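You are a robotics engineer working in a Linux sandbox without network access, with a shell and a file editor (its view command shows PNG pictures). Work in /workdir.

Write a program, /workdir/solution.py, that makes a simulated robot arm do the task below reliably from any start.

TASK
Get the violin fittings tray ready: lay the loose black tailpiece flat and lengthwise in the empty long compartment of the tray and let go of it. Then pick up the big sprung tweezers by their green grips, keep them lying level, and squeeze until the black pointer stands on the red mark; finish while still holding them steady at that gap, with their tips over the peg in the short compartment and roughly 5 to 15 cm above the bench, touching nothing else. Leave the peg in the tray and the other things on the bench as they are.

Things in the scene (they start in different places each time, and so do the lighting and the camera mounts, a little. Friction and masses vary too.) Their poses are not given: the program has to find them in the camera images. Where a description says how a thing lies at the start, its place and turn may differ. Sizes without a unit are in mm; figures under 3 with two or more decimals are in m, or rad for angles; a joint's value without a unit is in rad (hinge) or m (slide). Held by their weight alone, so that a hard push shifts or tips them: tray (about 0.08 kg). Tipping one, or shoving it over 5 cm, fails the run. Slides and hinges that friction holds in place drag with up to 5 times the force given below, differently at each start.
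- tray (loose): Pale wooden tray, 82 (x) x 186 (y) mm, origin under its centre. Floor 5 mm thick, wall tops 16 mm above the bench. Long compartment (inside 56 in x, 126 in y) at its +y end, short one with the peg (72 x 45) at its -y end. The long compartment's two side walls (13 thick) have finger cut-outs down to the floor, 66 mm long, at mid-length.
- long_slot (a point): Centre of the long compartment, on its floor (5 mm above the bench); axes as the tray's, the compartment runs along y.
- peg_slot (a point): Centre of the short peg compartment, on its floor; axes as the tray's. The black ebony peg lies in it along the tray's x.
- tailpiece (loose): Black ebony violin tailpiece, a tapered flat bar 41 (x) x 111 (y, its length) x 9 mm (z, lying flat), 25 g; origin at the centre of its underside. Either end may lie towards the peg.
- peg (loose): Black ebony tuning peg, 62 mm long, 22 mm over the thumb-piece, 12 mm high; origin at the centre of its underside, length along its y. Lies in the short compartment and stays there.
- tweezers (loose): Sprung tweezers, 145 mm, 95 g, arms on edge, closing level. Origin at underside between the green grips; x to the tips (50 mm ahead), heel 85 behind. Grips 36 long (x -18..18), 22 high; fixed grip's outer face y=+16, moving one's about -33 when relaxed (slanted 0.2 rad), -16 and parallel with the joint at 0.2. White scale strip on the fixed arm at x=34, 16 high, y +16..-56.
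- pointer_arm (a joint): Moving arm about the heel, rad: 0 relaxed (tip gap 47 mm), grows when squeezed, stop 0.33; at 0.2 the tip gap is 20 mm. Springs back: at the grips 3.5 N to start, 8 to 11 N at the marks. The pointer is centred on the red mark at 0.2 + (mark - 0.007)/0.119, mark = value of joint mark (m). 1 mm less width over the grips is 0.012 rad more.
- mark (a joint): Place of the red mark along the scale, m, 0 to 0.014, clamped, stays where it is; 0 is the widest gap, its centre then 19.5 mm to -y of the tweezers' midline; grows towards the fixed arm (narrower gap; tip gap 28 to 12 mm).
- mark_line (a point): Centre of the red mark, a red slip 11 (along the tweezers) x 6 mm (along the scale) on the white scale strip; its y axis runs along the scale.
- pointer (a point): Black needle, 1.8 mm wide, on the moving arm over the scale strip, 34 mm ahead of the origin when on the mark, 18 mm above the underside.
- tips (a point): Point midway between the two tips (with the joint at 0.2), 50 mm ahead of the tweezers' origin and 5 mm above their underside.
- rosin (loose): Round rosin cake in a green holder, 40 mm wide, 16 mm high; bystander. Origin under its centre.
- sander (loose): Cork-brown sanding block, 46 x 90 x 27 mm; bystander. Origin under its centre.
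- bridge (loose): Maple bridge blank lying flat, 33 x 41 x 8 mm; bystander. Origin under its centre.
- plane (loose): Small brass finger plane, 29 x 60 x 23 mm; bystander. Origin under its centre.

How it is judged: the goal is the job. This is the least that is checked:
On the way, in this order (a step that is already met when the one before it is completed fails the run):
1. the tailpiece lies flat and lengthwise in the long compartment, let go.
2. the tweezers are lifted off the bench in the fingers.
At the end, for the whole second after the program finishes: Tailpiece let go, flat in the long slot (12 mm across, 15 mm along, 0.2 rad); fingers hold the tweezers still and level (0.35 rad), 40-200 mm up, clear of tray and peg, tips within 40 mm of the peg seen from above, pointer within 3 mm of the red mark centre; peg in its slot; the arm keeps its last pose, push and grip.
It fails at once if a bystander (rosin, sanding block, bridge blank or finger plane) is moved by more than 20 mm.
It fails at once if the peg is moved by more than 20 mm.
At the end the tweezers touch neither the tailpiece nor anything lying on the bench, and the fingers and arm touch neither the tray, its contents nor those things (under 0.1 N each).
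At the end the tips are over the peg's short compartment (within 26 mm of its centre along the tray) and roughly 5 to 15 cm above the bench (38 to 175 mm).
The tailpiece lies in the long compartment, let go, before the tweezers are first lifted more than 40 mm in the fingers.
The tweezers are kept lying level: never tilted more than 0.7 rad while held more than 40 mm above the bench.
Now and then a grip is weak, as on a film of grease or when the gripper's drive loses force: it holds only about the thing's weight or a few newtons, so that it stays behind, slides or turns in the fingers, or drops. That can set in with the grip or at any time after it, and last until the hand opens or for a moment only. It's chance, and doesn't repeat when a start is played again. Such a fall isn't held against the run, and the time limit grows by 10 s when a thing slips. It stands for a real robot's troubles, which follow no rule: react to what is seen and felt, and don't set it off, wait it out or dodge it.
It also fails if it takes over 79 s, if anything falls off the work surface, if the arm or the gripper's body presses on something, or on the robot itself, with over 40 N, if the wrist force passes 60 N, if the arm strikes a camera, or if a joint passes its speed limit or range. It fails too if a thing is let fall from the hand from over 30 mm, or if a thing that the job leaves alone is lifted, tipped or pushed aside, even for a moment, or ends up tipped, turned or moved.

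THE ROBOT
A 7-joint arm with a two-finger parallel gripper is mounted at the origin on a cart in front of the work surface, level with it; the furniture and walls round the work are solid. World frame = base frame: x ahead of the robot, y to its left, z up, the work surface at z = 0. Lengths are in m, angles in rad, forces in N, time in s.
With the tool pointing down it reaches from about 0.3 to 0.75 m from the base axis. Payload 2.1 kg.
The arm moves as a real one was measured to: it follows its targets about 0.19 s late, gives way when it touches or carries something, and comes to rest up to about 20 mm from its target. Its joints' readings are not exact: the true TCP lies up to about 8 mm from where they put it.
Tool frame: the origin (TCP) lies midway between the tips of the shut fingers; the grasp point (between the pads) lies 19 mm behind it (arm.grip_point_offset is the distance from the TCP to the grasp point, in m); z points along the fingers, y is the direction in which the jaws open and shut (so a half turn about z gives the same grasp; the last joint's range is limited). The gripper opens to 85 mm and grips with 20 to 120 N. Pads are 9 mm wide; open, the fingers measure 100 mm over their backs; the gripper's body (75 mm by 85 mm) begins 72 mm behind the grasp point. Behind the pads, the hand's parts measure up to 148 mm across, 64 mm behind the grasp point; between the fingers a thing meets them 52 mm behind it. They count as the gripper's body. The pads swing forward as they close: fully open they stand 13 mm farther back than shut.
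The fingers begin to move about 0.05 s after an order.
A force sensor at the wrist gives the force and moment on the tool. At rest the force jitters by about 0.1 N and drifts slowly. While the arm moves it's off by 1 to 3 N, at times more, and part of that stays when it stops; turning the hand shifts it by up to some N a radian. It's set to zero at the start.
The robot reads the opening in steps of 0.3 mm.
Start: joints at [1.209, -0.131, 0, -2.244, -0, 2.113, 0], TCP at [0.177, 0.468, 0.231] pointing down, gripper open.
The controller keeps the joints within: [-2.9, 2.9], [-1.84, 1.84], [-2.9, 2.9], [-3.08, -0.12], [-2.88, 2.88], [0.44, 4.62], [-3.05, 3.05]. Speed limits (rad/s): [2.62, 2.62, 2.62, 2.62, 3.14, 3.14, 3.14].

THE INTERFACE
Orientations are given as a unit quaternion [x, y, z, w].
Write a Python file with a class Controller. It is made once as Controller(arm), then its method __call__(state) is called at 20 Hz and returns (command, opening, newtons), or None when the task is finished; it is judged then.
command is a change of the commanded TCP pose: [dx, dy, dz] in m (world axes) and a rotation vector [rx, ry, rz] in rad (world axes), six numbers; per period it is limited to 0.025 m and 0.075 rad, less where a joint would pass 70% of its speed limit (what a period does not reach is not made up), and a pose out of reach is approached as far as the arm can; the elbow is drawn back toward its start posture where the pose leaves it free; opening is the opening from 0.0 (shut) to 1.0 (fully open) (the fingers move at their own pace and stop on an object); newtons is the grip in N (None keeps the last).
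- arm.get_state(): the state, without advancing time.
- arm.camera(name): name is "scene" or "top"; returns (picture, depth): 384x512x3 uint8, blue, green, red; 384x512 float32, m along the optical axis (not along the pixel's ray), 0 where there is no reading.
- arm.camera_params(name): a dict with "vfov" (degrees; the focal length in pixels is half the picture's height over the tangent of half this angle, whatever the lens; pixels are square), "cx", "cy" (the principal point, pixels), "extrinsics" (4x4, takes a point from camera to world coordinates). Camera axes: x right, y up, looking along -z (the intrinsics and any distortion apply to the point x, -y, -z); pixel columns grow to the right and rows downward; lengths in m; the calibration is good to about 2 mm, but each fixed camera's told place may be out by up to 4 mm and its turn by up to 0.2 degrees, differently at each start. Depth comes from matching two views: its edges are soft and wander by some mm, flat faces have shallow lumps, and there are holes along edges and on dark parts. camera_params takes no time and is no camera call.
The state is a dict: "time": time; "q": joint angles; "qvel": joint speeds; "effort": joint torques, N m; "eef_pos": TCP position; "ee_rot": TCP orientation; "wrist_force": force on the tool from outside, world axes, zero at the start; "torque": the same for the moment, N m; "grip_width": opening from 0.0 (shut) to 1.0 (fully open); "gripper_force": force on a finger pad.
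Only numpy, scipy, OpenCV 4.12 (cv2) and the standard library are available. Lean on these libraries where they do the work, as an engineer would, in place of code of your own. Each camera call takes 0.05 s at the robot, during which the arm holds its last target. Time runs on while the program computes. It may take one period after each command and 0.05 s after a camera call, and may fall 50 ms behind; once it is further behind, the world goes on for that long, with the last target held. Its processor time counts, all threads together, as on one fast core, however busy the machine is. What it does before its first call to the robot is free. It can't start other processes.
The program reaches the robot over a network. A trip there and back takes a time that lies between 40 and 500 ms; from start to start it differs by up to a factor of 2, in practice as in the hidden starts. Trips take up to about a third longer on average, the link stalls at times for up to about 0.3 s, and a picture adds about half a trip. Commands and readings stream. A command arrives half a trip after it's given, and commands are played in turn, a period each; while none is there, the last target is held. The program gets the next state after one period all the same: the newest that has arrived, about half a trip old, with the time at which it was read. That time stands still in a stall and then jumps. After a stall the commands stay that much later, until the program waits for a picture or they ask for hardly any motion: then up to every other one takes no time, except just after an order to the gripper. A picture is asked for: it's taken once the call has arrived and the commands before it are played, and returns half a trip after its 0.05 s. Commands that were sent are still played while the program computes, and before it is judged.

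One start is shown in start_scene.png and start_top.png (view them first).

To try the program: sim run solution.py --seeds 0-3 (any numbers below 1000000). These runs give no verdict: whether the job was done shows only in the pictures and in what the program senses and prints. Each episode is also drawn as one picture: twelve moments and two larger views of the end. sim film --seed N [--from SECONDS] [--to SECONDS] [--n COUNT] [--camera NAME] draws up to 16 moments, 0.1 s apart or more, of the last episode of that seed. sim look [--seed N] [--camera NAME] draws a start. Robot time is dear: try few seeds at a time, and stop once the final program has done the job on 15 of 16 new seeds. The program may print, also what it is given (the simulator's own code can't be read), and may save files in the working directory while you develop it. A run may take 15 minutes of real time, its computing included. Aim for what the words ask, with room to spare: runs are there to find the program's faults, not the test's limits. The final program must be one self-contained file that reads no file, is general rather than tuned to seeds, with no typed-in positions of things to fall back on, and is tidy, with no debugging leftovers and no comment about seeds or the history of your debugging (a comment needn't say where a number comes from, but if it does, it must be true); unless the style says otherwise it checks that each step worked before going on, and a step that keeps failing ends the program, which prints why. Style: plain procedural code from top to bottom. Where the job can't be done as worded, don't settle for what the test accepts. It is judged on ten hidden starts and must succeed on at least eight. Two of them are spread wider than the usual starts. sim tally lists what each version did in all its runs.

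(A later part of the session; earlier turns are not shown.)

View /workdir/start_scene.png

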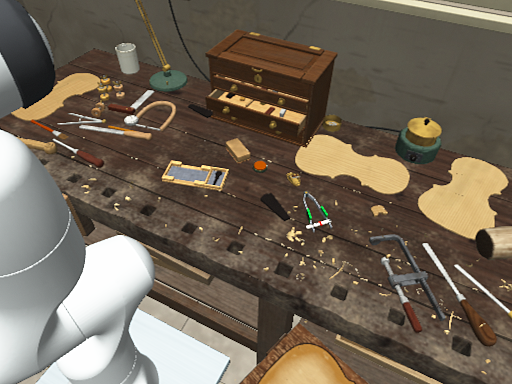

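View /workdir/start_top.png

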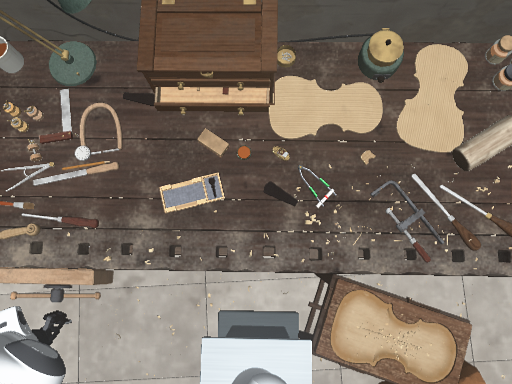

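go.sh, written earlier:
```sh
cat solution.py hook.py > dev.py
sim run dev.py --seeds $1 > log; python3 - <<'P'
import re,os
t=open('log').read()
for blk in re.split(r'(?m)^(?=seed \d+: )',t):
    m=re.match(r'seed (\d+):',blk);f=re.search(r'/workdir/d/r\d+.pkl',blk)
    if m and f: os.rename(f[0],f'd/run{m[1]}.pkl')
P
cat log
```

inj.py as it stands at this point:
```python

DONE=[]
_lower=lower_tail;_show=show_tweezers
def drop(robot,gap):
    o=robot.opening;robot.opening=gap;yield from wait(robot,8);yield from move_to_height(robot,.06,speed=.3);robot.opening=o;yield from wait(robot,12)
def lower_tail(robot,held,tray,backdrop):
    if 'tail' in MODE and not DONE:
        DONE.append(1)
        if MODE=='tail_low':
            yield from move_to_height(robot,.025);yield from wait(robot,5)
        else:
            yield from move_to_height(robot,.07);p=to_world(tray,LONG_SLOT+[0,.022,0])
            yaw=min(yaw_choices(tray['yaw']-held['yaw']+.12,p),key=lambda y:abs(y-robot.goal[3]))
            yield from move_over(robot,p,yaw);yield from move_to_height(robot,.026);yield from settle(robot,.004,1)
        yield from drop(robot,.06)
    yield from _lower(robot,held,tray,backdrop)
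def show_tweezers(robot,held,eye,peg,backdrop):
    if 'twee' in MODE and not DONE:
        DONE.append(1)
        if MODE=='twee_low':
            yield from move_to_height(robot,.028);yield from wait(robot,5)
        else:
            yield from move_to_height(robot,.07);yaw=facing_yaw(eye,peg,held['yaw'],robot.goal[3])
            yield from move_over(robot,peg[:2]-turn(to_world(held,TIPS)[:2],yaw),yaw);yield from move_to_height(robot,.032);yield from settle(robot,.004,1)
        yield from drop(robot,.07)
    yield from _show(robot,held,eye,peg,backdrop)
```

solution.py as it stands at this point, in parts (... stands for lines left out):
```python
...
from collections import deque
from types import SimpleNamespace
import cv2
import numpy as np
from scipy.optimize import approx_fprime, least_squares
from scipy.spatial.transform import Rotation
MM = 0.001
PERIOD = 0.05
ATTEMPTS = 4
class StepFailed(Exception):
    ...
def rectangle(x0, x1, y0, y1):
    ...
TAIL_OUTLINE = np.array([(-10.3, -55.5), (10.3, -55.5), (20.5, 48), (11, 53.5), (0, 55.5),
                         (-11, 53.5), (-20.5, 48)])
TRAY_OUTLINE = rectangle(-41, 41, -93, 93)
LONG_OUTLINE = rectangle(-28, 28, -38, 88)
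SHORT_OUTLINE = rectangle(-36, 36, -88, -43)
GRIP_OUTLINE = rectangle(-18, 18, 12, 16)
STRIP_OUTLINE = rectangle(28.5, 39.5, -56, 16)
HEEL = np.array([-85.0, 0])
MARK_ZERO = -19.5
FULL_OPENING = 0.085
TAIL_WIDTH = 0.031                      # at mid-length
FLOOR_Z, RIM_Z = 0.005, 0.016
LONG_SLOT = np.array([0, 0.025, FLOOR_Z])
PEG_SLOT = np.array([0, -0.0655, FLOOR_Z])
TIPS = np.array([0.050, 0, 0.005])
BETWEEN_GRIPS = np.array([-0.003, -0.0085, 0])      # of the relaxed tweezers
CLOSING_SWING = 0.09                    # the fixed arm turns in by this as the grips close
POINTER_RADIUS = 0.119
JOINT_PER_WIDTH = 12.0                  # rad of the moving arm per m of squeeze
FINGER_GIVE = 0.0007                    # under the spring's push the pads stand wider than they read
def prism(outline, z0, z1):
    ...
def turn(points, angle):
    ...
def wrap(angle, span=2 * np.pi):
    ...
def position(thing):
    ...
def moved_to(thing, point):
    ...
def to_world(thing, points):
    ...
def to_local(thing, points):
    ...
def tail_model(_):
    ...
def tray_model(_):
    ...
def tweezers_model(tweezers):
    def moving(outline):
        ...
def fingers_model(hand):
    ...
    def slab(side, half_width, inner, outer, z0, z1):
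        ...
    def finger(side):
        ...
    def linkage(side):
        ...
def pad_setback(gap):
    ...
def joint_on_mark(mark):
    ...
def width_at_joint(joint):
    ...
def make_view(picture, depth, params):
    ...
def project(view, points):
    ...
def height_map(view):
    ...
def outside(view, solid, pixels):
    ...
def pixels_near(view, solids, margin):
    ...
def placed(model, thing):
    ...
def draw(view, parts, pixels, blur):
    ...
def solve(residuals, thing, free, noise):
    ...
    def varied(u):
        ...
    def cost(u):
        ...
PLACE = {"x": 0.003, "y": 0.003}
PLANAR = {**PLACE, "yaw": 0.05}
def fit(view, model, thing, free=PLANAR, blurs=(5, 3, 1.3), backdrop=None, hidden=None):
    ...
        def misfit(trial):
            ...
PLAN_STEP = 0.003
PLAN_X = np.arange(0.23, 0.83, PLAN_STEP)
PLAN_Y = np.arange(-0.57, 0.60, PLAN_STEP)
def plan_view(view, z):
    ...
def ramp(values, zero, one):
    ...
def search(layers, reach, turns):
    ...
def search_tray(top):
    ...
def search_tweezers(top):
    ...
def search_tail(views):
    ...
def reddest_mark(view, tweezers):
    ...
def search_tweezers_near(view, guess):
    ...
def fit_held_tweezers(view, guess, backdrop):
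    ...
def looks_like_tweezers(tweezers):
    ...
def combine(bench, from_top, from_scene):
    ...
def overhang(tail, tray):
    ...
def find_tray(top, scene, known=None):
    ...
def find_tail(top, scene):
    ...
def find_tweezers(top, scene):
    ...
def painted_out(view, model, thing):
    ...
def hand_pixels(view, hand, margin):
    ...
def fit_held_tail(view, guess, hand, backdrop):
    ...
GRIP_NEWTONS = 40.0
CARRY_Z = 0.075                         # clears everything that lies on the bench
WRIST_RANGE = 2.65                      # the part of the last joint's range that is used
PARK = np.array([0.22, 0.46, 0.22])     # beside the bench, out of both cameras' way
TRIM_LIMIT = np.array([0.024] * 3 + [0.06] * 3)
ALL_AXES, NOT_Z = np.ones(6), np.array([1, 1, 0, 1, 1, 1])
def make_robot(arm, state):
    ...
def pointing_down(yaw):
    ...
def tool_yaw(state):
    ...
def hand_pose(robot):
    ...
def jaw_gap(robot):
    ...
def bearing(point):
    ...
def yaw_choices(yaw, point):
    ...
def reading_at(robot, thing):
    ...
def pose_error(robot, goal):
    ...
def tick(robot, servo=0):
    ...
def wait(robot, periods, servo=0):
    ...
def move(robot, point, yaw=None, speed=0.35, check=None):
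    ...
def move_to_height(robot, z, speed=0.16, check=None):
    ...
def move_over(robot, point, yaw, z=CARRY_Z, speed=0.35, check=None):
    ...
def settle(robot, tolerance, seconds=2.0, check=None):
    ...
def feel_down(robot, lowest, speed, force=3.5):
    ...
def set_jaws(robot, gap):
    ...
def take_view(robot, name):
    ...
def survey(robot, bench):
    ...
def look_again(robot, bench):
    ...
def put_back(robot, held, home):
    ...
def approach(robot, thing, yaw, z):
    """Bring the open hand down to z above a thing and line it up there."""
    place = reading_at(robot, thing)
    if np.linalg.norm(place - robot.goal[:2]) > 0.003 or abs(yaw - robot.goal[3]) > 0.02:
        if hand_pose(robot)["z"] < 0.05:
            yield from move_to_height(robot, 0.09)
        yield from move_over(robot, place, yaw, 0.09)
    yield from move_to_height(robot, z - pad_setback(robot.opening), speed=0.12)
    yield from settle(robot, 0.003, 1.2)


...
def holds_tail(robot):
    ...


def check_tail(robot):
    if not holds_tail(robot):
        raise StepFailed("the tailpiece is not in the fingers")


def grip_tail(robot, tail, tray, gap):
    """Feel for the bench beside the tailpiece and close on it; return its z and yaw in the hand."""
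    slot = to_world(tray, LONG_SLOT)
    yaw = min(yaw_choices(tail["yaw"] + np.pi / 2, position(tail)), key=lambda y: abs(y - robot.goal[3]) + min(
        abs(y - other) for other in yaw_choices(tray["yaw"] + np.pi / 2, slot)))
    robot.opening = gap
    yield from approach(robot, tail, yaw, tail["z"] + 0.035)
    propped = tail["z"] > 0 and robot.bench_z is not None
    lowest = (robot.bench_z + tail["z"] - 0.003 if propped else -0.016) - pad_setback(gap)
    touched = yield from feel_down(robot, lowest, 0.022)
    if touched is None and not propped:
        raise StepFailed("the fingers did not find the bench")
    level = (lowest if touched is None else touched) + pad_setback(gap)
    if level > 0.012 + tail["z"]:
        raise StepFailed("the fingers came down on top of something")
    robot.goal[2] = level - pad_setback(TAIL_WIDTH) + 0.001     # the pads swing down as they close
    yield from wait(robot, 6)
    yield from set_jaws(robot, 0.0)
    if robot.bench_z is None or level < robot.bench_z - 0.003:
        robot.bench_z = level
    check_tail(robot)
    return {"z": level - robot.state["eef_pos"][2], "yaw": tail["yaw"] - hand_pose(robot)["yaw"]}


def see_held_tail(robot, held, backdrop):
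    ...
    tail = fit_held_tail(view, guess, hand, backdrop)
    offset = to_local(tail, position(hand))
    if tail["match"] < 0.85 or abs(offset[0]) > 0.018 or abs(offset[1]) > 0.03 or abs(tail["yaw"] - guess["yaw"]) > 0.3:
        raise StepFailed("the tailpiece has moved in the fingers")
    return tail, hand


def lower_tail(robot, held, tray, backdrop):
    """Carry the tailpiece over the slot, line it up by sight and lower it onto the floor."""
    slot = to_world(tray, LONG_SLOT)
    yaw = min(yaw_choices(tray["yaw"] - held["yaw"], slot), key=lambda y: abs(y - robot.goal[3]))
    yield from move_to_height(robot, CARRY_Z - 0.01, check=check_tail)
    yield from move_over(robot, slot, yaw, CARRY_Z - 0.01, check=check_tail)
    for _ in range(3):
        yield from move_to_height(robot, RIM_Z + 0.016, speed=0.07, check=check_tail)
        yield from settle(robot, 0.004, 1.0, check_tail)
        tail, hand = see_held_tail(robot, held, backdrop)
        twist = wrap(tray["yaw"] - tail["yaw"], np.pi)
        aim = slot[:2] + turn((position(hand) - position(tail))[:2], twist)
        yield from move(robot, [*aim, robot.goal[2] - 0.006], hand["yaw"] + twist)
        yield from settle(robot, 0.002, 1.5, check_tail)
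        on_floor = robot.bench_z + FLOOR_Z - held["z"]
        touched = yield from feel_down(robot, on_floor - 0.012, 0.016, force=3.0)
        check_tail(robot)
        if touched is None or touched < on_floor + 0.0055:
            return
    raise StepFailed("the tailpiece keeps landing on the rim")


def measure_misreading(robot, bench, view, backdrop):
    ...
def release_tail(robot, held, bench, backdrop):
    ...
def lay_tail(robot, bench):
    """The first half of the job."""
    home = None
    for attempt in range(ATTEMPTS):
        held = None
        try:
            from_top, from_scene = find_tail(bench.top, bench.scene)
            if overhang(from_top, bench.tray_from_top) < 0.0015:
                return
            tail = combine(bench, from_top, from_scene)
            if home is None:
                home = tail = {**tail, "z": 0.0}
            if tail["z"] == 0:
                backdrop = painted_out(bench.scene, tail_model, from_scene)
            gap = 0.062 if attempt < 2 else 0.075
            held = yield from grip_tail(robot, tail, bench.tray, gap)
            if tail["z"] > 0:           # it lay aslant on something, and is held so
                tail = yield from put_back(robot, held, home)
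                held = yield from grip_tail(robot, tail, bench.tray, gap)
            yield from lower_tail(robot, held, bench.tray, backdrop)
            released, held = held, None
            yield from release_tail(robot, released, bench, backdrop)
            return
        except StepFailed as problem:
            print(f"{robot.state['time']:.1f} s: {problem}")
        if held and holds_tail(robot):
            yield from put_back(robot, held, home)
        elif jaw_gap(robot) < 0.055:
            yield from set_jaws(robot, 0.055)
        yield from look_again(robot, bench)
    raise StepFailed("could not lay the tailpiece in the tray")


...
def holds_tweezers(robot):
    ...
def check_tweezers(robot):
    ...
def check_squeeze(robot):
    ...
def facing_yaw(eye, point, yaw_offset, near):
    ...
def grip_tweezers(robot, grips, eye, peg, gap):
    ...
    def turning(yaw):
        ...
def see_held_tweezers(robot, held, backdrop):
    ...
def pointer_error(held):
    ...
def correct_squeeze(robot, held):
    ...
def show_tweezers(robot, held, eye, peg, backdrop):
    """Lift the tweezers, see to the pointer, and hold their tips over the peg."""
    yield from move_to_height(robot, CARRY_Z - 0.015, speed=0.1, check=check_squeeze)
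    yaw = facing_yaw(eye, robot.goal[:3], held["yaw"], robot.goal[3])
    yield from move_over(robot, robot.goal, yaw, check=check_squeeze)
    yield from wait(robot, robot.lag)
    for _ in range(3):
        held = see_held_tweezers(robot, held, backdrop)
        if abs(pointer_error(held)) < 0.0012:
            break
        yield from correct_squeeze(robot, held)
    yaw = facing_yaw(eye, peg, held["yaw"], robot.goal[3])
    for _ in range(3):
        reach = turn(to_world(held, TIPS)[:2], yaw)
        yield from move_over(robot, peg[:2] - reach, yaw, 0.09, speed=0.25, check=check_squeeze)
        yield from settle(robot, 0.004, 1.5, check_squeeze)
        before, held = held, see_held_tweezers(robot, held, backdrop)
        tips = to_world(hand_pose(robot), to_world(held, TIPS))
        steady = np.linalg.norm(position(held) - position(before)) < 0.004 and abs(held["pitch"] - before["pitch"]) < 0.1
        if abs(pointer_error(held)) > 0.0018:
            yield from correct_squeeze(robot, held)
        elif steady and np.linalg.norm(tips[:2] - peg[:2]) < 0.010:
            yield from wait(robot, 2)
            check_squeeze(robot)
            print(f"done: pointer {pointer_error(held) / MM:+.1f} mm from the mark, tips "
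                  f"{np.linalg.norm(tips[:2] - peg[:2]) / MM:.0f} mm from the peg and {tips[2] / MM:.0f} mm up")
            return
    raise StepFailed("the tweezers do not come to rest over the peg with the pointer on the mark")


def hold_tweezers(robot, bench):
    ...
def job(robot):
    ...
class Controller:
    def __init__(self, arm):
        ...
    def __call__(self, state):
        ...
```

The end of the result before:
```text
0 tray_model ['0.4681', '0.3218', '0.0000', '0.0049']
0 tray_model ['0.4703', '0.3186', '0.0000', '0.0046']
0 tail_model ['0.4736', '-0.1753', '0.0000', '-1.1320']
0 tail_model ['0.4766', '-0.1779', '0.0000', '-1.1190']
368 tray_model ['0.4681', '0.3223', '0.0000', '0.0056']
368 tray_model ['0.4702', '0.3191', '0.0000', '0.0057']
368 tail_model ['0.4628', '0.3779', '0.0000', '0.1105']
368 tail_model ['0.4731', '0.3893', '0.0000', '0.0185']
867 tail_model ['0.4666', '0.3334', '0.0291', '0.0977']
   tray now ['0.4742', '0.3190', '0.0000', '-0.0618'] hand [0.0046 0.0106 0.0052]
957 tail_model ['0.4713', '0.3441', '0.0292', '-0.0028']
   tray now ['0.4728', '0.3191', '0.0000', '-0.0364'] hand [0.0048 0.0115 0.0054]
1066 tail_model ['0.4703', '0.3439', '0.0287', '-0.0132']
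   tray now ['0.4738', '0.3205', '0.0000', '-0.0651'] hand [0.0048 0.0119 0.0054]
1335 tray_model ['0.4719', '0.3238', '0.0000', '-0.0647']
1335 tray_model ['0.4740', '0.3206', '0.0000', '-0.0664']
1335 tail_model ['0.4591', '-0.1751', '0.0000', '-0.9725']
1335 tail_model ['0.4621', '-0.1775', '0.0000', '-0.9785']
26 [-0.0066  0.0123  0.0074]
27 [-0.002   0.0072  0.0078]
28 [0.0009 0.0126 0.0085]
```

```bash
cd /workdir; python3 - <<'E'
import pickle
from solution import *
np.set_printoptions(precision=1,suppress=True,linewidth=220)
for s in list(range(2,29)):
    L,F=pickle.load(open(f'd/run{s}.pkl','rb'))
    I=[i for i in range(1,len(L)) if L[i][4].startswith('wait<grip_tail') and not L[i-1][4].startswith('wait<grip_tail')]
    for i in I:
        j=i
        while 'grip_tail' in L[j][4]: j+=1
        z0=L[i-1][3]['eef_pos'][2]+pad_setback(L[i][2])
        print(s,'trim z %.1f'%(L[i][1][2]*1e3),'final above level %.1f'%((L[j+4][3]['eef_pos'][2]-z0)*1e3),'Fz %.1f'%L[j+3][3]['wrist_force'][2],'xy',(L[j][3]['eef_pos'][:2]-L[j][0][:2])*1e3, 'lead %.1f'%((L[i-5][3]['eef_pos'][2]-L[i-5][0][2]-L[i-5][1][2])*1e3))
E
```

```text
2 trim z 5.3 final above level 0.1 Fz -0.1 xy [ 3.  -1.7] lead 12.4
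3 trim z 2.7 final above level -0.0 Fz -1.0 xy [ 2.9 -3. ] lead 10.2
4 trim z 4.5 final above level -0.4 Fz -0.1 xy [ 4.5 -0.5] lead 10.6
5 trim z 3.0 final above level -0.4 Fz -0.3 xy [ 3.3 -2.5] lead 13.1
6 trim z 1.4 final above level -0.1 Fz -0.0 xy [ 2.3 -0.9] lead 12.7
7 trim z 2.5 final above level -0.5 Fz 0.1 xy [ 4.7 -2.7] lead 10.7
8 trim z 4.0 final above level -0.5 Fz -0.4 xy [ 3.6 -2.9] lead 11.0
9 trim z 3.1 final above level -0.4 Fz -0.3 xy [ 3.1 -3.9] lead 12.6
10 trim z 3.6 final above level -0.5 Fz 0.1 xy [ 4.2 -0.3] lead 11.3
11 trim z 4.1 final above level -0.7 Fz 0.4 xy [ 4.2 -0.6] lead 8.5
12 trim z 4.1 final above level -0.5 Fz -0.2 xy [ 4.2 -1.2] lead 9.7
13 trim z 3.2 final above level -0.5 Fz 0.1 xy [ 3.9 -1.3] lead 12.8
14 trim z 4.6 final above level -0.3 Fz -0.5 xy [ 3.2 -0.4] lead 10.1
15 trim z 4.4 final above level -0.2 Fz -0.1 xy [ 2.8 -0.8] lead 10.3
16 trim z 4.5 final above level -0.2 Fz 0.2 xy [ 3.9 -0.9] lead 11.4
17 trim z 4.2 final above level -0.9 Fz 0.4 xy [ 4.1 -1.8] lead 10.5
18 trim z 1.0 final above level -0.5 Fz -0.3 xy [ 3.4 -0.8] lead 17.3
19 trim z 3.1 final above level -0.6 Fz -0.7 xy [ 4.1 -2.5] lead 11.3
20 trim z 6.0 final above level -0.4 Fz -0.4 xy [ 1.8 -2. ] lead 11.2
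21 trim z 3.2 final above level -0.5 Fz 0.1 xy [ 3.2 -2.2] lead 9.5
22 trim z 4.1 final above level -0.7 Fz 0.2 xy [ 4.1 -1.9] lead 10.3
23 trim z 4.7 final above level 0.1 Fz -0.8 xy [ 2.6 -0.8] lead 9.9
23 trim z 2.5 final above level -0.3 Fz -0.6 xy [ 4.9 -1.6] lead 10.7
24 trim z 3.8 final above level -0.6 Fz -0.3 xy [ 4.2 -2.6] lead 12.0
24 trim z -0.4 final above level -6.8 Fz -0.5 xy [0.2 0.6] lead 2.4
24 trim z 7.7 final above level 2.2 Fz -0.7 xy [ 6.2 -3. ] lead 11.9
25 trim z 4.5 final above level -0.7 Fz -0.2 xy [ 3.3 -2.2] lead 9.3
26 trim z 3.8 final above level -0.1 Fz -0.7 xy [ 4.1 -0.7] lead 10.8
27 trim z 4.0 final above level -0.6 Fz -0.4 xy [ 4.7 -1.6] lead 12.1
28 trim z 4.3 final above level -0.7 Fz 0.1 xy [ 4.2 -1. ] lead 11.6
```

```bash
cd /workdir; python3 - <<'E'
s=open('solution.py').read()
def rep(a,b):
    global s
    assert s.count(a)==1,a
    s=s.replace(a,b)
rep('''            if tail["z"] > 0:           # it lay aslant on something, and is held so
                tail = yield from put_back(robot, held, home)
                held = yield from grip_tail(robot, tail, bench.tray, gap)
''','''            if tail["z"] > 0:
                raise StepFailed("the tailpiece lay aslant on something, and has to be gripped afresh")
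''')
rep('''    place = reading_at(robot, thing)
    if np.linalg.norm(place - robot.goal[:2]) > 0.003 or abs(yaw - robot.goal[3]) > 0.02:
        if hand_pose(robot)["z"] < 0.05:
            yield from move_to_height(robot, 0.09)
        yield from move_over(robot, place, yaw, 0.09)
''','''    if hand_pose(robot)["z"] < 0.05:
        yield from move_to_height(robot, CARRY_Z)
    yield from move_over(robot, reading_at(robot, thing), yaw, 0.09)
''')
rep('''def grip_tail(robot, tail, tray, gap):''','''def laying_yaw(bench, held_yaw, near):
    """The hand yaw that lines the tailpiece up with the slot. The hand hides the far end from the
    camera, so the wide end, which has the least room, goes towards the camera if the wrist allows."""
    wide_end_near = bench.tray["yaw"] + np.pi * (to_local(bench.tray, bench.scene.eye)[1] < 0) - held_yaw
    return min(yaw_choices(wide_end_near, to_world(bench.tray, LONG_SLOT)),
               key=lambda yaw: abs(yaw - near) + 2 * abs(wrap(yaw - wide_end_near)))


def grip_tail(robot, tail, bench, gap):''')
rep('''    slot = to_world(tray, LONG_SLOT)
    yaw = min(yaw_choices(tail["yaw"] + np.pi / 2, position(tail)), key=lambda y: abs(y - robot.goal[3]) + min(
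        abs(y - other) for other in yaw_choices(tray["yaw"] + np.pi / 2, slot)))
''','''    yaw = min(yaw_choices(tail["yaw"] + np.pi / 2, position(tail)),
              key=lambda y: 0.5 * abs(y - robot.goal[3]) + abs(laying_yaw(bench, tail["yaw"] - y, y) - y))
''')
rep('grip_tail(robot, tail, bench.tray, gap)','grip_tail(robot, tail, bench, gap)')
rep('def lower_tail(robot, held, tray, backdrop)','def lower_tail(robot, held, bench, backdrop)')
rep('lower_tail(robot, held, bench.tray, backdrop)','lower_tail(robot, held, bench, backdrop)')
rep('''    slot = to_world(tray, LONG_SLOT)
    yaw = min(yaw_choices(tray["yaw"] - held["yaw"], slot), key=lambda y: abs(y - robot.goal[3]))
''','''    slot = to_world(bench.tray, LONG_SLOT)
    yaw = laying_yaw(bench, held["yaw"], robot.goal[3])
''')
rep('twist = wrap(tray["yaw"]','twist = wrap(bench.tray["yaw"]')
rep('''    for _ in range(3):
        yield from move_to_height(robot, RIM_Z + 0.016''','''    for _ in range(2):
        yield from move_to_height(robot, RIM_Z + 0.016''')
open('solution.py','w').write(s)
h=open('inj.py').read().replace('held,tray,backdrop):\n','held,bench,backdrop):\n    tray=bench.tray\n').replace('_lower(robot,held,tray,','_lower(robot,held,bench,')
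open('inj.py','w').write(h)
E
(cat hook0.py; echo "MODE='tail_rim'"; cat inj.py) > hook.py; bash go.sh 24; cp hook0.py hook.py; cat solution.py
```

```text
seed 24: ran (80.25 s, 2.2 s of it while the program computed)
  peaks (forces smoothed over 0.04 s; joint_speed as a share of its limit): {'wrist_N': 13.63, 'joint_speed': 0.64}
  printed:
      t 9.3 grip_tail touch -3.3 bench None err [-0.3  0.5  0.   2.4  0.2  2.3] lag 12
    17.1 s: the tailpiece is not in the fingers
      t 27.6 grip_tail touch None bench 2.9 err [-0.4 -0.5 -2.  -1.1 -0.8 -1. ] lag 12
    28.6 s: the tailpiece lay aslant on something, and has to be gripped afresh
      t 34.5 put_back touch None bench 2.9 err [-0.4  0.3 -1.6  0.6  0.  -0.6] lag 12
      t 48.3 grip_tail touch -6.9 bench 2.9 err [ 0.6  0.6  0.   1.  -0.4 -9.2] lag 12
      fit tail_model match 1.00 d [ 0.3 -0.1  0. ] dyaw -0.013  over -0.7
      t 58.4 lower_tail touch 7.3 bench 2.9 err [-0.4 -0.4  0.  -1.6 -0.7 -0.8] lag 12
      fit fingers_model match 0.95 d [-3.6  6.5  0. ] dyaw 0.000  
      fit tail_model match 0.99 d [0.4 0.1 0. ] dyaw -0.012  over -7.1
      t 68.5 grip_tweezers touch None bench 2.9 err [ 0.1 -0.5 -2.1 -3.2 -0.1 -1.5] lag 12
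      fit tweezers_model match 0.88 d [-0.2  0.2  0. ] dyaw -0.005 pitch -0.005 ptr 0.5 mark 5.1 
      fit tweezers_model match 0.77 d [-0.2 -0.1  0. ] dyaw -0.006 pitch -0.018 ptr 1.2 mark 5.1 
    done: pointer +1.2 mm from the mark, tips 1 mm from the peg and 89 mm up
      misreading [0.8 9.4] width 32.8 force 9.3 /workdir/d/r2584.pkl
seed 24 drawn, picture: /workdir/pics/film_67_24.png
1 run
"""Lay the tailpiece in the tray, then hold the tweezers squeezed to their mark over the peg.

Things are found by template search in a plan view of the bench and then measured by fitting
drawn models to the pictures. The job itself is the generator `job`, which yields one command
per period. Lengths are in m, except in the models' drawings, which are in mm.
"""
from collections import deque
from types import SimpleNamespace

import cv2
import numpy as np
from scipy.optimize import approx_fprime, least_squares
from scipy.spatial.transform import Rotation

MM = 0.001
PERIOD = 0.05
ATTEMPTS = 4


class StepFailed(Exception):
    """A step of the job did not have the effect it should have."""


# ---------------------------------------------------------------- the things


def rectangle(x0, x1, y0, y1):
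    return np.array([(x0, y0), (x1, y0), (x1, y1), (x0, y1)], float)


TAIL_OUTLINE = np.array([(-10.3, -55.5), (10.3, -55.5), (20.5, 48), (11, 53.5), (0, 55.5),
                         (-11, 53.5), (-20.5, 48)])
TRAY_OUTLINE = rectangle(-41, 41, -93, 93)
LONG_OUTLINE = rectangle(-28, 28, -38, 88)
SHORT_OUTLINE = rectangle(-36, 36, -88, -43)
GRIP_OUTLINE = rectangle(-18, 18, 12, 16)
STRIP_OUTLINE = rectangle(28.5, 39.5, -56, 16)
HEEL = np.array([-85.0, 0])
MARK_ZERO = -19.5

FULL_OPENING = 0.085
TAIL_WIDTH = 0.031                      # at mid-length
FLOOR_Z, RIM_Z = 0.005, 0.016
LONG_SLOT = np.array([0, 0.025, FLOOR_Z])
PEG_SLOT = np.array([0, -0.0655, FLOOR_Z])
TIPS = np.array([0.050, 0, 0.005])
BETWEEN_GRIPS = np.array([-0.003, -0.0085, 0])      # of the relaxed tweezers
CLOSING_SWING = 0.09                    # the fixed arm turns in by this as the grips close
POINTER_RADIUS = 0.119
JOINT_PER_WIDTH = 12.0                  # rad of the moving arm per m of squeeze
FINGER_GIVE = 0.0007                    # under the spring's push the pads stand wider than they read


def prism(outline, z0, z1):
    """Corners, in m, of an outline drawn in mm and raised from z0 to z1."""
    return np.array([(x, y, z) for z in {z0, z1} for x, y in outline]) * MM


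def turn(points, angle):
    """Plane points turned about the origin."""
    c, s = np.cos(angle), np.sin(angle)
    return np.asarray(points) @ np.array([[c, s], [-s, c]])


def wrap(angle, span=2 * np.pi):
    return (angle + span / 2) % span - span / 2


def position(thing):
    return np.array([thing[key] for key in "xyz"])


def moved_to(thing, point):
    return {**thing, **dict(zip("xyz", point))}


def to_world(thing, points):
    """Points of a thing (x, y, z, yaw and perhaps pitch) in world coordinates."""
    return Rotation.from_euler("ZY", [thing["yaw"], thing.get("pitch", 0)]).apply(points) + position(thing)


def to_local(thing, points):
    """World points in the frame of a thing that lies level."""
    return Rotation.from_euler("z", -thing["yaw"]).apply(points - position(thing))


# A model is a list of (paint, convex solid), to be drawn in that order.

def tail_model(_):
    return [("ebony", prism(TAIL_OUTLINE, 0, 8))]


def tray_model(_):
    walls = [rectangle(-41, 41, y, y + 5) for y in (-93, -43, 88)]
    for side in (-1, 1):
        walls += [rectangle(41 * side, inner * side, y0, y1)
                  for inner, y0, y1 in ((36, -93, -38), (28, -43, -8), (28, 58, 93))]
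    return ([("side", prism(TRAY_OUTLINE, 0, 5)), ("top", prism(TRAY_OUTLINE, 5, 5)),
             ("felt", prism(LONG_OUTLINE, 5, 5)), ("felt", prism(SHORT_OUTLINE, 5, 5))]
            + [("side", prism(wall, 5, 16)) for wall in walls]
            + [("top", prism(wall, 16, 16)) for wall in walls])


def tweezers_model(tweezers):
    def moving(outline):
        return turn(outline * [1, -1] - HEEL, tweezers["joint"] - 0.2) + HEEL

    arm = [np.array([(-85, -1.5), (-85, 1.5), (-60, 13.7), (-59, 10.7)]), rectangle(-60, 36, 10.7, 13.7),
           np.array([(36, 10.7), (36, 13.7), (50, 13), (50, 10)])]
    arms = arm + [moving(outline) for outline in arm]
    grips = [GRIP_OUTLINE, moving(GRIP_OUTLINE)]
    mark = MARK_ZERO + tweezers["mark"] / MM
    return ([("steel", prism(outline, 0, 11)) for outline in arms]
            + [("steel top", prism(outline, 11, 11)) for outline in arms]
            + [("steel", prism(rectangle(-90, -80, -5, 5), 0, 14)),
               ("brass", prism(rectangle(-87.5, -82.5, -2.5, 2.5), 15, 15))]
            + [("grip", prism(outline, 0, 22)) for outline in grips]
            + [("white", prism(STRIP_OUTLINE, 15, 16)),
               ("red", prism(rectangle(28.5, 39.5, mark - 3, mark + 3), 16.3, 16.3)),
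               ("needle", prism(moving(rectangle(26, 41, 11.6, 13.4)), 17.5, 18.5))]
            + [("green", prism(outline, 22, 22)) for outline in grips])


def fingers_model(hand):
    """The open fingers; hand["near"] is the side (+1 or -1) of the one nearer to the camera."""
    gap, tip = hand["gap"] / MM / 2, pad_setback(hand["gap"]) / MM

    def slab(side, half_width, inner, outer, z0, z1):
        return prism(rectangle(-half_width, half_width, side * (gap + inner), side * (gap + outer)), tip + z0, tip + z1)

    def finger(side):
        return [("black", slab(side, 4.5, 0, 1.5, 0, 43)),
                ("grey", np.vstack([slab(side, 4.4, 1.5, 7, 0, 0), slab(side, 8, 1.5, 11, 57, 57)])),
                ("black", slab(side, 8, 8, 13, 24, 57))]

    def linkage(side):
        return [("black", np.vstack([slab(side, 11.5, 0, 26, 57, 57), slab(side, 16, -10, 38, 92, 97)]))]

    near = hand["near"]
    return finger(-near)[::-1] + linkage(-near) + finger(near) + linkage(near)


def pad_setback(gap):
    """How far the fingertips stand behind the TCP at this jaw gap."""
    return 0.013 * (gap / FULL_OPENING) ** 2.3


def joint_on_mark(mark):
    return 0.2 + (mark - 0.007) / POINTER_RADIUS


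def width_at_joint(joint):
    """Jaw gap that holds the moving arm at this angle; slanted grips meet a pad at its edge."""
    return 0.032 - FINGER_GIVE - (joint - 0.2) / JOINT_PER_WIDTH + 0.0045 * abs(joint - 0.2)


# ---------------------------------------------------------------- seeing

def make_view(picture, depth, params):
    pose = np.array(params["extrinsics"])
    return SimpleNamespace(
        image=picture.astype(np.float32), depth=depth, axes=pose[:3, :3], eye=pose[:3, 3],
        focal=picture.shape[0] / 2 / np.tan(np.radians(params["vfov"]) / 2),
        centre=np.array([params["cx"], params["cy"]]))


def project(view, points):
    local = (points - view.eye) @ view.axes
    return view.centre + view.focal * local[..., :2] * [1, -1] / -local[..., 2:]


def height_map(view):
    """World z of every pixel, 0 where the depth has a hole."""
    rows, cols = np.indices(view.depth.shape)
    up = view.axes[2]
    slope = (up[0] * (cols - view.centre[0]) - up[1] * (rows - view.centre[1])) / view.focal - up[2]
    return np.where(view.depth > 0, view.eye[2] + slope * view.depth, 0).astype(np.float32)


def outside(view, solid, pixels):
    """How far each pixel lies outside a convex solid's silhouette (negative inside)."""
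    corners = project(view, solid)
    hull = corners[cv2.convexHull(corners.astype(np.float32), returnPoints=False)[:, 0]]
    edges = np.roll(hull, -1, 0) - hull
    normals = edges[:, ::-1] * [1, -1] / (np.hypot(*edges.T)[:, None] + 1e-9)
    return (normals @ pixels.T - (normals * hull).sum(1)[:, None]).max(0)


def pixels_near(view, solids, margin):
    mask = np.zeros(view.depth.shape, np.uint8)
    for solid in solids:
        cv2.fillConvexPoly(mask, cv2.convexHull(np.round(project(view, solid)).astype(np.int32)), 1)
    return cv2.dilate(mask, cv2.getStructuringElement(cv2.MORPH_ELLIPSE, (2 * margin + 1,) * 2)) > 0


def placed(model, thing):
    """The model's parts in world coordinates."""
    frame = to_world(thing, np.vstack([np.zeros(3), np.eye(3)]))
    return [(paint, solid @ (frame[1:] - frame[0]) + frame[0]) for paint, solid in model(thing)]


def draw(view, parts, pixels, blur):
    """Each paint's share of each pixel; the background's is in column 0."""
    paints = list(dict.fromkeys(paint for paint, _ in parts))
    shares = np.zeros((len(paints) + 1, len(pixels)))
    shares[0] = 1
    for paint, solid in parts:
        cover = np.clip(0.5 - outside(view, solid, pixels) / blur, 0, 1)
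        shares *= 1 - cover
        shares[1 + paints.index(paint)] += cover
    return shares.T


def solve(residuals, thing, free, noise):
    """Robust least squares over the keys of `free`, whose values are their typical changes."""
    start = np.array([thing[key] for key in free])
    scale = np.array(list(free.values()))

    def varied(u):
        return {**thing, **dict(zip(free, start + (u - 1) * scale))}

    def cost(u):
        return residuals(varied(u))

    result = least_squares(cost, np.ones(len(free)), lambda u: approx_fprime(u, cost, 0.02),
                           loss="soft_l1", f_scale=noise, xtol=0.005, ftol=1e-4, max_nfev=8)
    return varied(result.x)


PLACE = {"x": 0.003, "y": 0.003}
PLANAR = {**PLACE, "yaw": 0.05}


def fit(view, model, thing, free=PLANAR, blurs=(5, 3, 1.3), backdrop=None, hidden=None):
    """Move a model until it matches the picture, taking the paints' colours from the picture.

    The background is `backdrop`, a picture without the thing, or else one more plain paint.
    Pixels in `hidden` are left out. The result also holds the colours found, and as "match" the
    share of the thing's pixels that are more like the drawing than like the background.
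    """
    if backdrop is not None:
        backdrop = backdrop * np.median((view.image[::4, ::4] + 1) / (backdrop[::4, ::4] + 1), axis=(0, 1))
    for blur in blurs:
        parts = placed(model, thing)
        mask = pixels_near(view, [solid for _, solid in parts], 3)
        if hidden is not None:
            mask &= ~hidden
        if mask.sum() < 50:
            raise StepFailed("a thing is out of the camera's sight")
        pixels = np.argwhere(mask)[:, ::-1].astype(float)
        smooth = blur / 3 if blur > 2 else 0.1
        seen = cv2.GaussianBlur(view.image, (0, 0), smooth)[mask]
        shares = draw(view, parts, pixels, blur)
        if backdrop is None:
            behind = np.median(seen[shares[:, 0] > 0.8], axis=0)
        else:
            behind = cv2.GaussianBlur(backdrop.astype(np.float32), (0, 0), smooth)[mask]
        weight = np.ones((len(pixels), 1))
        for _ in range(4):
            colours = np.linalg.lstsq(shares[:, 1:] * weight, (seen - shares[:, :1] * behind) * weight, rcond=1e-3)[0]
            noise = 1 + 0.25 * np.abs(colours - np.median(np.atleast_2d(behind), axis=0)).mean()
            error = np.abs(shares[:, :1] * behind + shares[:, 1:] @ colours - seen).mean(1)
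            weight = 1 / np.hypot(1, error / (2 * noise))[:, None]

        def misfit(trial):
            drawn = draw(view, placed(model, trial), pixels, blur)
            return ((drawn[:, :1] * behind + drawn[:, 1:] @ colours - seen) * weight).ravel()

        thing = solve(misfit, thing, free, noise)
    likelier = error < np.abs(behind - seen).mean(1)
    return {**thing, "colours": dict(zip(dict.fromkeys(paint for paint, _ in parts), colours)),
            "match": likelier[shares[:, 0] < 0.2].sum() / max((shares[:, 0] < 0.2).sum(), 1)}


PLAN_STEP = 0.003
PLAN_X = np.arange(0.23, 0.83, PLAN_STEP)
PLAN_Y = np.arange(-0.57, 0.60, PLAN_STEP)


def plan_view(view, z):
    """The bench from straight above at height z: colours, scaled to the bench's, and heights."""
    x, y = np.meshgrid(PLAN_X, PLAN_Y)
    uv = project(view, np.dstack([x, y, np.full_like(x, z)])).astype(np.float32)
    colours = cv2.remap(view.image, uv, None, cv2.INTER_LINEAR, borderMode=cv2.BORDER_REPLICATE)
    heights = cv2.remap(height_map(view), uv, None, cv2.INTER_NEAREST)
    on_bench = np.abs(heights) < 0.012
    return colours / np.median(colours[on_bench], axis=0), heights


def ramp(values, zero, one):
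    return np.clip((values - zero) / (one - zero), 0, 1).astype(np.float32)


def search(layers, reach, turns):
    """Best place and turn for templates on feature maps. A layer is (map, [(weight, outline)])."""
    half = int(reach / PLAN_STEP)
    best = {"score": -np.inf}
    for yaw in np.linspace(-np.pi, np.pi, turns, endpoint=False):
        score = 0
        for feature, shapes in layers:
            template = np.zeros((2 * half + 1,) * 2, np.float32)
            for weight, outline in shapes:
                corners = np.round((turn(outline, yaw) * MM / PLAN_STEP + half + 0.5) * 3 - 0.5)
                fine = cv2.fillConvexPoly(np.zeros((6 * half + 3,) * 2, np.float32),
                                          corners.astype(np.int32), 1)
                template += weight * cv2.resize(fine, template.shape, interpolation=cv2.INTER_AREA) * 9 / fine.sum()
            score = score + cv2.matchTemplate(feature, template, cv2.TM_CCORR)
        _, peak, _, (col, row) = cv2.minMaxLoc(score)
        if peak > best["score"]:
            best = {"score": peak, "x": PLAN_X[col + half], "y": PLAN_Y[row + half], "z": 0.0, "yaw": yaw}
    return best


def search_tray(top):
    colours, heights = plan_view(top, 0.008)
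    bright = ramp(colours.mean(2), 1.25, 1.6) * (np.abs(heights) < 0.05)
    felt = bright * ramp(colours[..., 0] / (colours[..., 2] + 0.01), 1.0, 1.15)
    return search([(felt, [(0.5, LONG_OUTLINE), (0.25, SHORT_OUTLINE)]),
                   (bright - felt, [(0.15, rectangle(28, 41, -38, 93)), (0.15, rectangle(-41, -28, -38, 93)),
                                    (0.1, rectangle(-36, 36, -43, -38)), (-0.4, LONG_OUTLINE)])], 0.103, 48)
< truncated lines 341-648 >
...ay a badly held thing on the clear place where it first lay; return how it lies there."""
    same_way = home["yaw"] - held["yaw"]
    yaw = min(yaw_choices(same_way, position(home)),
              key=lambda y: abs(y - robot.goal[3]) + 2 * abs(wrap(y - same_way)))
    yield from move_to_height(robot, CARRY_Z - 0.01)
    yield from move_over(robot, reading_at(robot, home), yaw, CARRY_Z - 0.01, speed=0.3)
    yield from move_to_height(robot, 0.04, speed=0.1)
    yield from wait(robot, robot.lag // 2)
    yield from feel_down(robot, robot.bench_z + 0.002, 0.03, force=7.0)
    yield from set_jaws(robot, 0.070)
    return {**home, "yaw": yaw + held["yaw"]}


def approach(robot, thing, yaw, z):
    """Bring the open hand down to z above a thing and line it up there."""
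    if hand_pose(robot)["z"] < 0.05:
        yield from move_to_height(robot, CARRY_Z)
    yield from move_over(robot, reading_at(robot, thing), yaw, 0.09)
    yield from move_to_height(robot, z - pad_setback(robot.opening), speed=0.12)
    yield from settle(robot, 0.003, 1.2)


# ---------------------------------------------------------------- the tailpiece

def holds_tail(robot):
    return 0.016 < jaw_gap(robot) < 0.046


def check_tail(robot):
    if not holds_tail(robot):
        raise StepFailed("the tailpiece is not in the fingers")


def laying_yaw(bench, held_yaw, near):
    """The hand yaw that lines the tailpiece up with the slot. The hand hides the far end from the
    camera, so the wide end, which has the least room, goes towards the camera if the wrist allows."""
    wide_end_near = bench.tray["yaw"] + np.pi * (to_local(bench.tray, bench.scene.eye)[1] < 0) - held_yaw
    return min(yaw_choices(wide_end_near, to_world(bench.tray, LONG_SLOT)),
               key=lambda yaw: abs(yaw - near) + 2 * abs(wrap(yaw - wide_end_near)))


def grip_tail(robot, tail, bench, gap):
    """Feel for the bench beside the tailpiece and close on it; return its z and yaw in the hand."""
    yaw = min(yaw_choices(tail["yaw"] + np.pi / 2, position(tail)),
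              key=lambda y: 0.5 * abs(y - robot.goal[3]) + abs(laying_yaw(bench, tail["yaw"] - y, y) - y))
    robot.opening = gap
    yield from approach(robot, tail, yaw, tail["z"] + 0.035)
    propped = tail["z"] > 0 and robot.bench_z is not None
    lowest = (robot.bench_z + tail["z"] - 0.003 if propped else -0.016) - pad_setback(gap)
    touched = yield from feel_down(robot, lowest, 0.022)
    if touched is None and not propped:
        raise StepFailed("the fingers did not find the bench")
    level = (lowest if touched is None else touched) + pad_setback(gap)
    if level > 0.012 + tail["z"]:
        raise StepFailed("the fingers came down on top of something")
    robot.goal[2] = level - pad_setback(TAIL_WIDTH) + 0.001     # the pads swing down as they close
    yield from wait(robot, 6)
    yield from set_jaws(robot, 0.0)
    if robot.bench_z is None or level < robot.bench_z - 0.003:
        robot.bench_z = level
    check_tail(robot)
    return {"z": level - robot.state["eef_pos"][2], "yaw": tail["yaw"] - hand_pose(robot)["yaw"]}


def see_held_tail(robot, held, backdrop):
    view = take_view(robot, "scene")
    hand = hand_pose(robot)
    guess = {**hand, "z": hand["z"] + held["z"], "yaw": hand["yaw"] + held["yaw"]}
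    tail = fit_held_tail(view, guess, hand, backdrop)
    offset = to_local(tail, position(hand))
    if tail["match"] < 0.85 or abs(offset[0]) > 0.018 or abs(offset[1]) > 0.03 or abs(tail["yaw"] - guess["yaw"]) > 0.3:
        raise StepFailed("the tailpiece has moved in the fingers")
    return tail, hand


def lower_tail(robot, held, bench, backdrop):
    """Carry the tailpiece over the slot, line it up by sight and lower it onto the floor."""
    slot = to_world(bench.tray, LONG_SLOT)
    yaw = laying_yaw(bench, held["yaw"], robot.goal[3])
    yield from move_to_height(robot, CARRY_Z - 0.01, check=check_tail)
    yield from move_over(robot, slot, yaw, CARRY_Z - 0.01, check=check_tail)
    for _ in range(2):
        yield from move_to_height(robot, RIM_Z + 0.016, speed=0.07, check=check_tail)
        yield from settle(robot, 0.004, 1.0, check_tail)
        tail, hand = see_held_tail(robot, held, backdrop)
        twist = wrap(bench.tray["yaw"] - tail["yaw"], np.pi)
        aim = slot[:2] + turn((position(hand) - position(tail))[:2], twist)
        yield from move(robot, [*aim, robot.goal[2] - 0.006], hand["yaw"] + twist)
        yield from settle(robot, 0.002, 1.5, check_tail)
        on_floor = robot.bench_z + FLOOR_Z - held["z"]
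        touched = yield from feel_down(robot, on_floor - 0.012, 0.016, force=3.0)
        check_tail(robot)
        if touched is None or touched < on_floor + 0.0055:
            return
    raise StepFailed("the tailpiece keeps landing on the rim")


def measure_misreading(robot, bench, view, backdrop):
    """Compare where the bare fingers are seen with where the joints put them."""
    hand = hand_pose(robot)
    hand.update(gap=jaw_gap(robot), near=np.sign(to_local(hand, view.eye)[1]))
    seen = fit(view, fingers_model, hand, PLACE, (7, 5, 3, 1.5), backdrop)
    camera_error = (position(bench.tray) - position(bench.tray_from_top)) / 2
    error = (position(seen) - camera_error - position(hand))[:2]
    if seen["match"] > 0.8 and np.linalg.norm(error) < 0.016:
        robot.misreading = turn(error, -bearing(position(hand)))


def release_tail(robot, held, bench, backdrop):
    """Let go, rise, and see that the tailpiece lies in the slot."""
    robot.goal[2] += 0.002
    yield from wait(robot, 5)
    yield from set_jaws(robot, jaw_gap(robot) + 0.018)
    yield from move_to_height(robot, 0.12, speed=0.14)
    yield from wait(robot, 6)
    view = take_view(robot, "scene")
    measure_misreading(robot, bench, view, backdrop)
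    guess = moved_to({"yaw": robot.goal[3] + held["yaw"]}, to_world(bench.tray, LONG_SLOT))
    tail = fit(view, tail_model, guess, backdrop=backdrop, hidden=height_map(view) > 0.06)
    if tail["match"] < 0.85 or overhang(tail, bench.tray) > 0.003:
        raise StepFailed("the tailpiece does not seem to lie in the slot")


def lay_tail(robot, bench):
    """The first half of the job."""
    home = None
    for attempt in range(ATTEMPTS):
        held = None
        try:
            from_top, from_scene = find_tail(bench.top, bench.scene)
            if overhang(from_top, bench.tray_from_top) < 0.0015:
                return
            tail = combine(bench, from_top, from_scene)
            if home is None:
                home = tail = {**tail, "z": 0.0}
            if tail["z"] == 0:
                backdrop = painted_out(bench.scene, tail_model, from_scene)
            gap = 0.062 if attempt < 2 else 0.075
            held = yield from grip_tail(robot, tail, bench, gap)
            if tail["z"] > 0:
                raise StepFailed("the tailpiece lay aslant on something, and has to be gripped afresh")
            yield from lower_tail(robot, held, bench, backdrop)
            released, held = held, None
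            yield from release_tail(robot, released, bench, backdrop)
            return
        except StepFailed as problem:
            print(f"{robot.state['time']:.1f} s: {problem}")
        if held and holds_tail(robot):
            yield from put_back(robot, held, home)
        elif jaw_gap(robot) < 0.055:
            yield from set_jaws(robot, 0.055)
        yield from look_again(robot, bench)
    raise StepFailed("could not lay the tailpiece in the tray")


# ---------------------------------------------------------------- the tweezers

def holds_tweezers(robot):
    return robot.state["gripper_force"] > 0.5


def check_tweezers(robot):
    if not holds_tweezers(robot):
        raise StepFailed("the tweezers are not in the fingers")


def check_squeeze(robot):
    check_tweezers(robot)
    if abs(jaw_gap(robot) - robot.opening) > 0.001 or robot.state["gripper_force"] < 5.0:
        raise StepFailed("the fingers do not keep the tweezers squeezed")


def facing_yaw(eye, point, yaw_offset, near):
    """The hand yaw above a point that turns the tips as nearly as it can towards the camera."""
    options = bearing(eye - point) - yaw_offset + 2 * np.pi * np.arange(-2, 3)
    reachable = np.clip(options, bearing(point) - WRIST_RANGE, bearing(point) + WRIST_RANGE)
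    return reachable[np.argmin(8 * np.abs(options - reachable) + np.abs(reachable - near))]


def grip_tweezers(robot, grips, eye, peg, gap):
    """Straddle the green grips and squeeze to the mark; return the tweezers in the hand's frame."""
    def turning(yaw):
        shown = facing_yaw(eye, position(grips), grips["yaw"] - yaw, yaw)
        last = facing_yaw(eye, peg, grips["yaw"] - yaw, shown)
        return 0.5 * abs(yaw - robot.goal[3]) + abs(shown - yaw) + abs(last - shown)

    yaw = min(yaw_choices(grips["yaw"], position(grips)), key=turning)
    grip_z = max(grips["z"] + 0.002, RIM_Z) if grips["z"] > 0 else 0.002
    robot.opening = gap
    yield from approach(robot, grips, yaw, grip_z + 0.036)
    touched = yield from feel_down(robot, robot.bench_z + grip_z, 0.025)
    if touched is not None:
        raise StepFailed("the fingers came down on top of something")
    squeezed = width_at_joint(joint_on_mark(grips["mark"]))
    for opening in np.arange(gap, squeezed, -0.002):
        robot.opening = opening
        yield from tick(robot)
    yield from set_jaws(robot, squeezed)
    yield from wait(robot, 3)
    check_squeeze(robot)
    return {"x": 0.0, "y": 0.0, "z": grips["z"] - hand_pose(robot)["z"], "yaw": grips["yaw"] - yaw, "pitch": 0.0,
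            "mark": grips["mark"], "joint": joint_on_mark(grips["mark"])}


def see_held_tweezers(robot, held, backdrop):
    """Measure the tweezers in the hand; `held` is their pose in the hand's frame."""
    view = take_view(robot, "scene")
    hand = hand_pose(robot)
    guess = {**moved_to(held, to_world(hand, position(held))), "yaw": hand["yaw"] + held["yaw"]}
    tweezers = fit_held_tweezers(view, guess, backdrop)
    offset = to_local(hand, position(tweezers))
    check_squeeze(robot)
    if not looks_like_tweezers(tweezers) or abs(tweezers["pitch"]) > 0.25 or np.linalg.norm(offset[:2]) > 0.025:
        raise StepFailed("the tweezers have moved in the fingers")
    return {**moved_to(tweezers, offset), "yaw": tweezers["yaw"] - hand["yaw"]}


def pointer_error(held):
    """How far the pointer has gone past the mark."""
    return (held["joint"] - joint_on_mark(held["mark"])) * POINTER_RADIUS


def correct_squeeze(robot, held):
    """Take up most of the pointer error that was seen, staying near the gap that the mark implies."""
    implied = width_at_joint(joint_on_mark(held["mark"]))
    wanted = robot.opening + 0.7 * pointer_error(held) / POINTER_RADIUS / JOINT_PER_WIDTH
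    robot.opening = np.clip(wanted, implied - 0.002, implied + 0.002)
    yield from wait(robot, robot.lag)


def show_tweezers(robot, held, eye, peg, backdrop):
    """Lift the tweezers, see to the pointer, and hold their tips over the peg."""
    yield from move_to_height(robot, CARRY_Z - 0.015, speed=0.1, check=check_squeeze)
    yaw = facing_yaw(eye, robot.goal[:3], held["yaw"], robot.goal[3])
    yield from move_over(robot, robot.goal, yaw, check=check_squeeze)
    yield from wait(robot, robot.lag)
    for _ in range(3):
        held = see_held_tweezers(robot, held, backdrop)
        if abs(pointer_error(held)) < 0.0012:
            break
        yield from correct_squeeze(robot, held)
    yaw = facing_yaw(eye, peg, held["yaw"], robot.goal[3])
    for _ in range(3):
        reach = turn(to_world(held, TIPS)[:2], yaw)
        yield from move_over(robot, peg[:2] - reach, yaw, 0.09, speed=0.25, check=check_squeeze)
        yield from settle(robot, 0.004, 1.5, check_squeeze)
        before, held = held, see_held_tweezers(robot, held, backdrop)
        tips = to_world(hand_pose(robot), to_world(held, TIPS))
        steady = np.linalg.norm(position(held) - position(before)) < 0.004 and abs(held["pitch"] - before["pitch"]) < 0.1
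        if abs(pointer_error(held)) > 0.0018:
            yield from correct_squeeze(robot, held)
        elif steady and np.linalg.norm(tips[:2] - peg[:2]) < 0.010:
            yield from wait(robot, 2)
            check_squeeze(robot)
            print(f"done: pointer {pointer_error(held) / MM:+.1f} mm from the mark, tips "
                  f"{np.linalg.norm(tips[:2] - peg[:2]) / MM:.0f} mm from the peg and {tips[2] / MM:.0f} mm up")
            return
    raise StepFailed("the tweezers do not come to rest over the peg with the pointer on the mark")


def hold_tweezers(robot, bench):
    """The second half of the job."""
    home, marks = None, []
    for attempt in range(ATTEMPTS):
        held = None
        try:
            from_top, from_scene = find_tweezers(bench.top, bench.scene)
            marks += [from_top["mark"], from_scene["mark"]]
            tweezers = combine(bench, from_top, from_scene)
            grips = moved_to({"yaw": tweezers["yaw"] - CLOSING_SWING, "mark": np.clip(np.median(marks), 0, 0.014)},
                             to_world(tweezers, BETWEEN_GRIPS))
            if home is None:
                home = grips = {**grips, "z": 0.0}
            if grips["z"] == 0:
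                backdrop = painted_out(bench.scene, tweezers_model, from_scene)
            eye, peg = bench.scene.eye, to_world(bench.tray, PEG_SLOT)
            gap = 0.078 if attempt < 2 else FULL_OPENING
            held = yield from grip_tweezers(robot, grips, eye, peg, gap)
            if grips["z"] > 0:          # they lay aslant on something, and are held so
                grips = yield from put_back(robot, held, home)
                held = yield from grip_tweezers(robot, grips, eye, peg, gap)
            yield from show_tweezers(robot, held, eye, peg, backdrop)
            return
        except StepFailed as problem:
            print(f"{robot.state['time']:.1f} s: {problem}")
        if held and holds_tweezers(robot) and hand_pose(robot)["z"] > 0.012:
            yield from put_back(robot, held, home)
        else:
            yield from set_jaws(robot, max(robot.opening, 0.070))
        yield from look_again(robot, bench)
    raise StepFailed("could not hold the tweezers over the peg")


# ---------------------------------------------------------------- the job

def job(robot):
    bench = SimpleNamespace(tray_from_top=None)
    try:
        survey(robot, bench)
        yield from lay_tail(robot, bench)
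        yield from hold_tweezers(robot, bench)
    except StepFailed as problem:
        print(f"giving up: {problem}")


class Controller:
    def __init__(self, arm):
        self.arm = arm
        self.steps = None

    def __call__(self, state):
        try:
            if self.steps is None:
                self.steps = job(make_robot(self.arm, state))
                return next(self.steps)
            return self.steps.send(state)
        except StopIteration:
            return None
```

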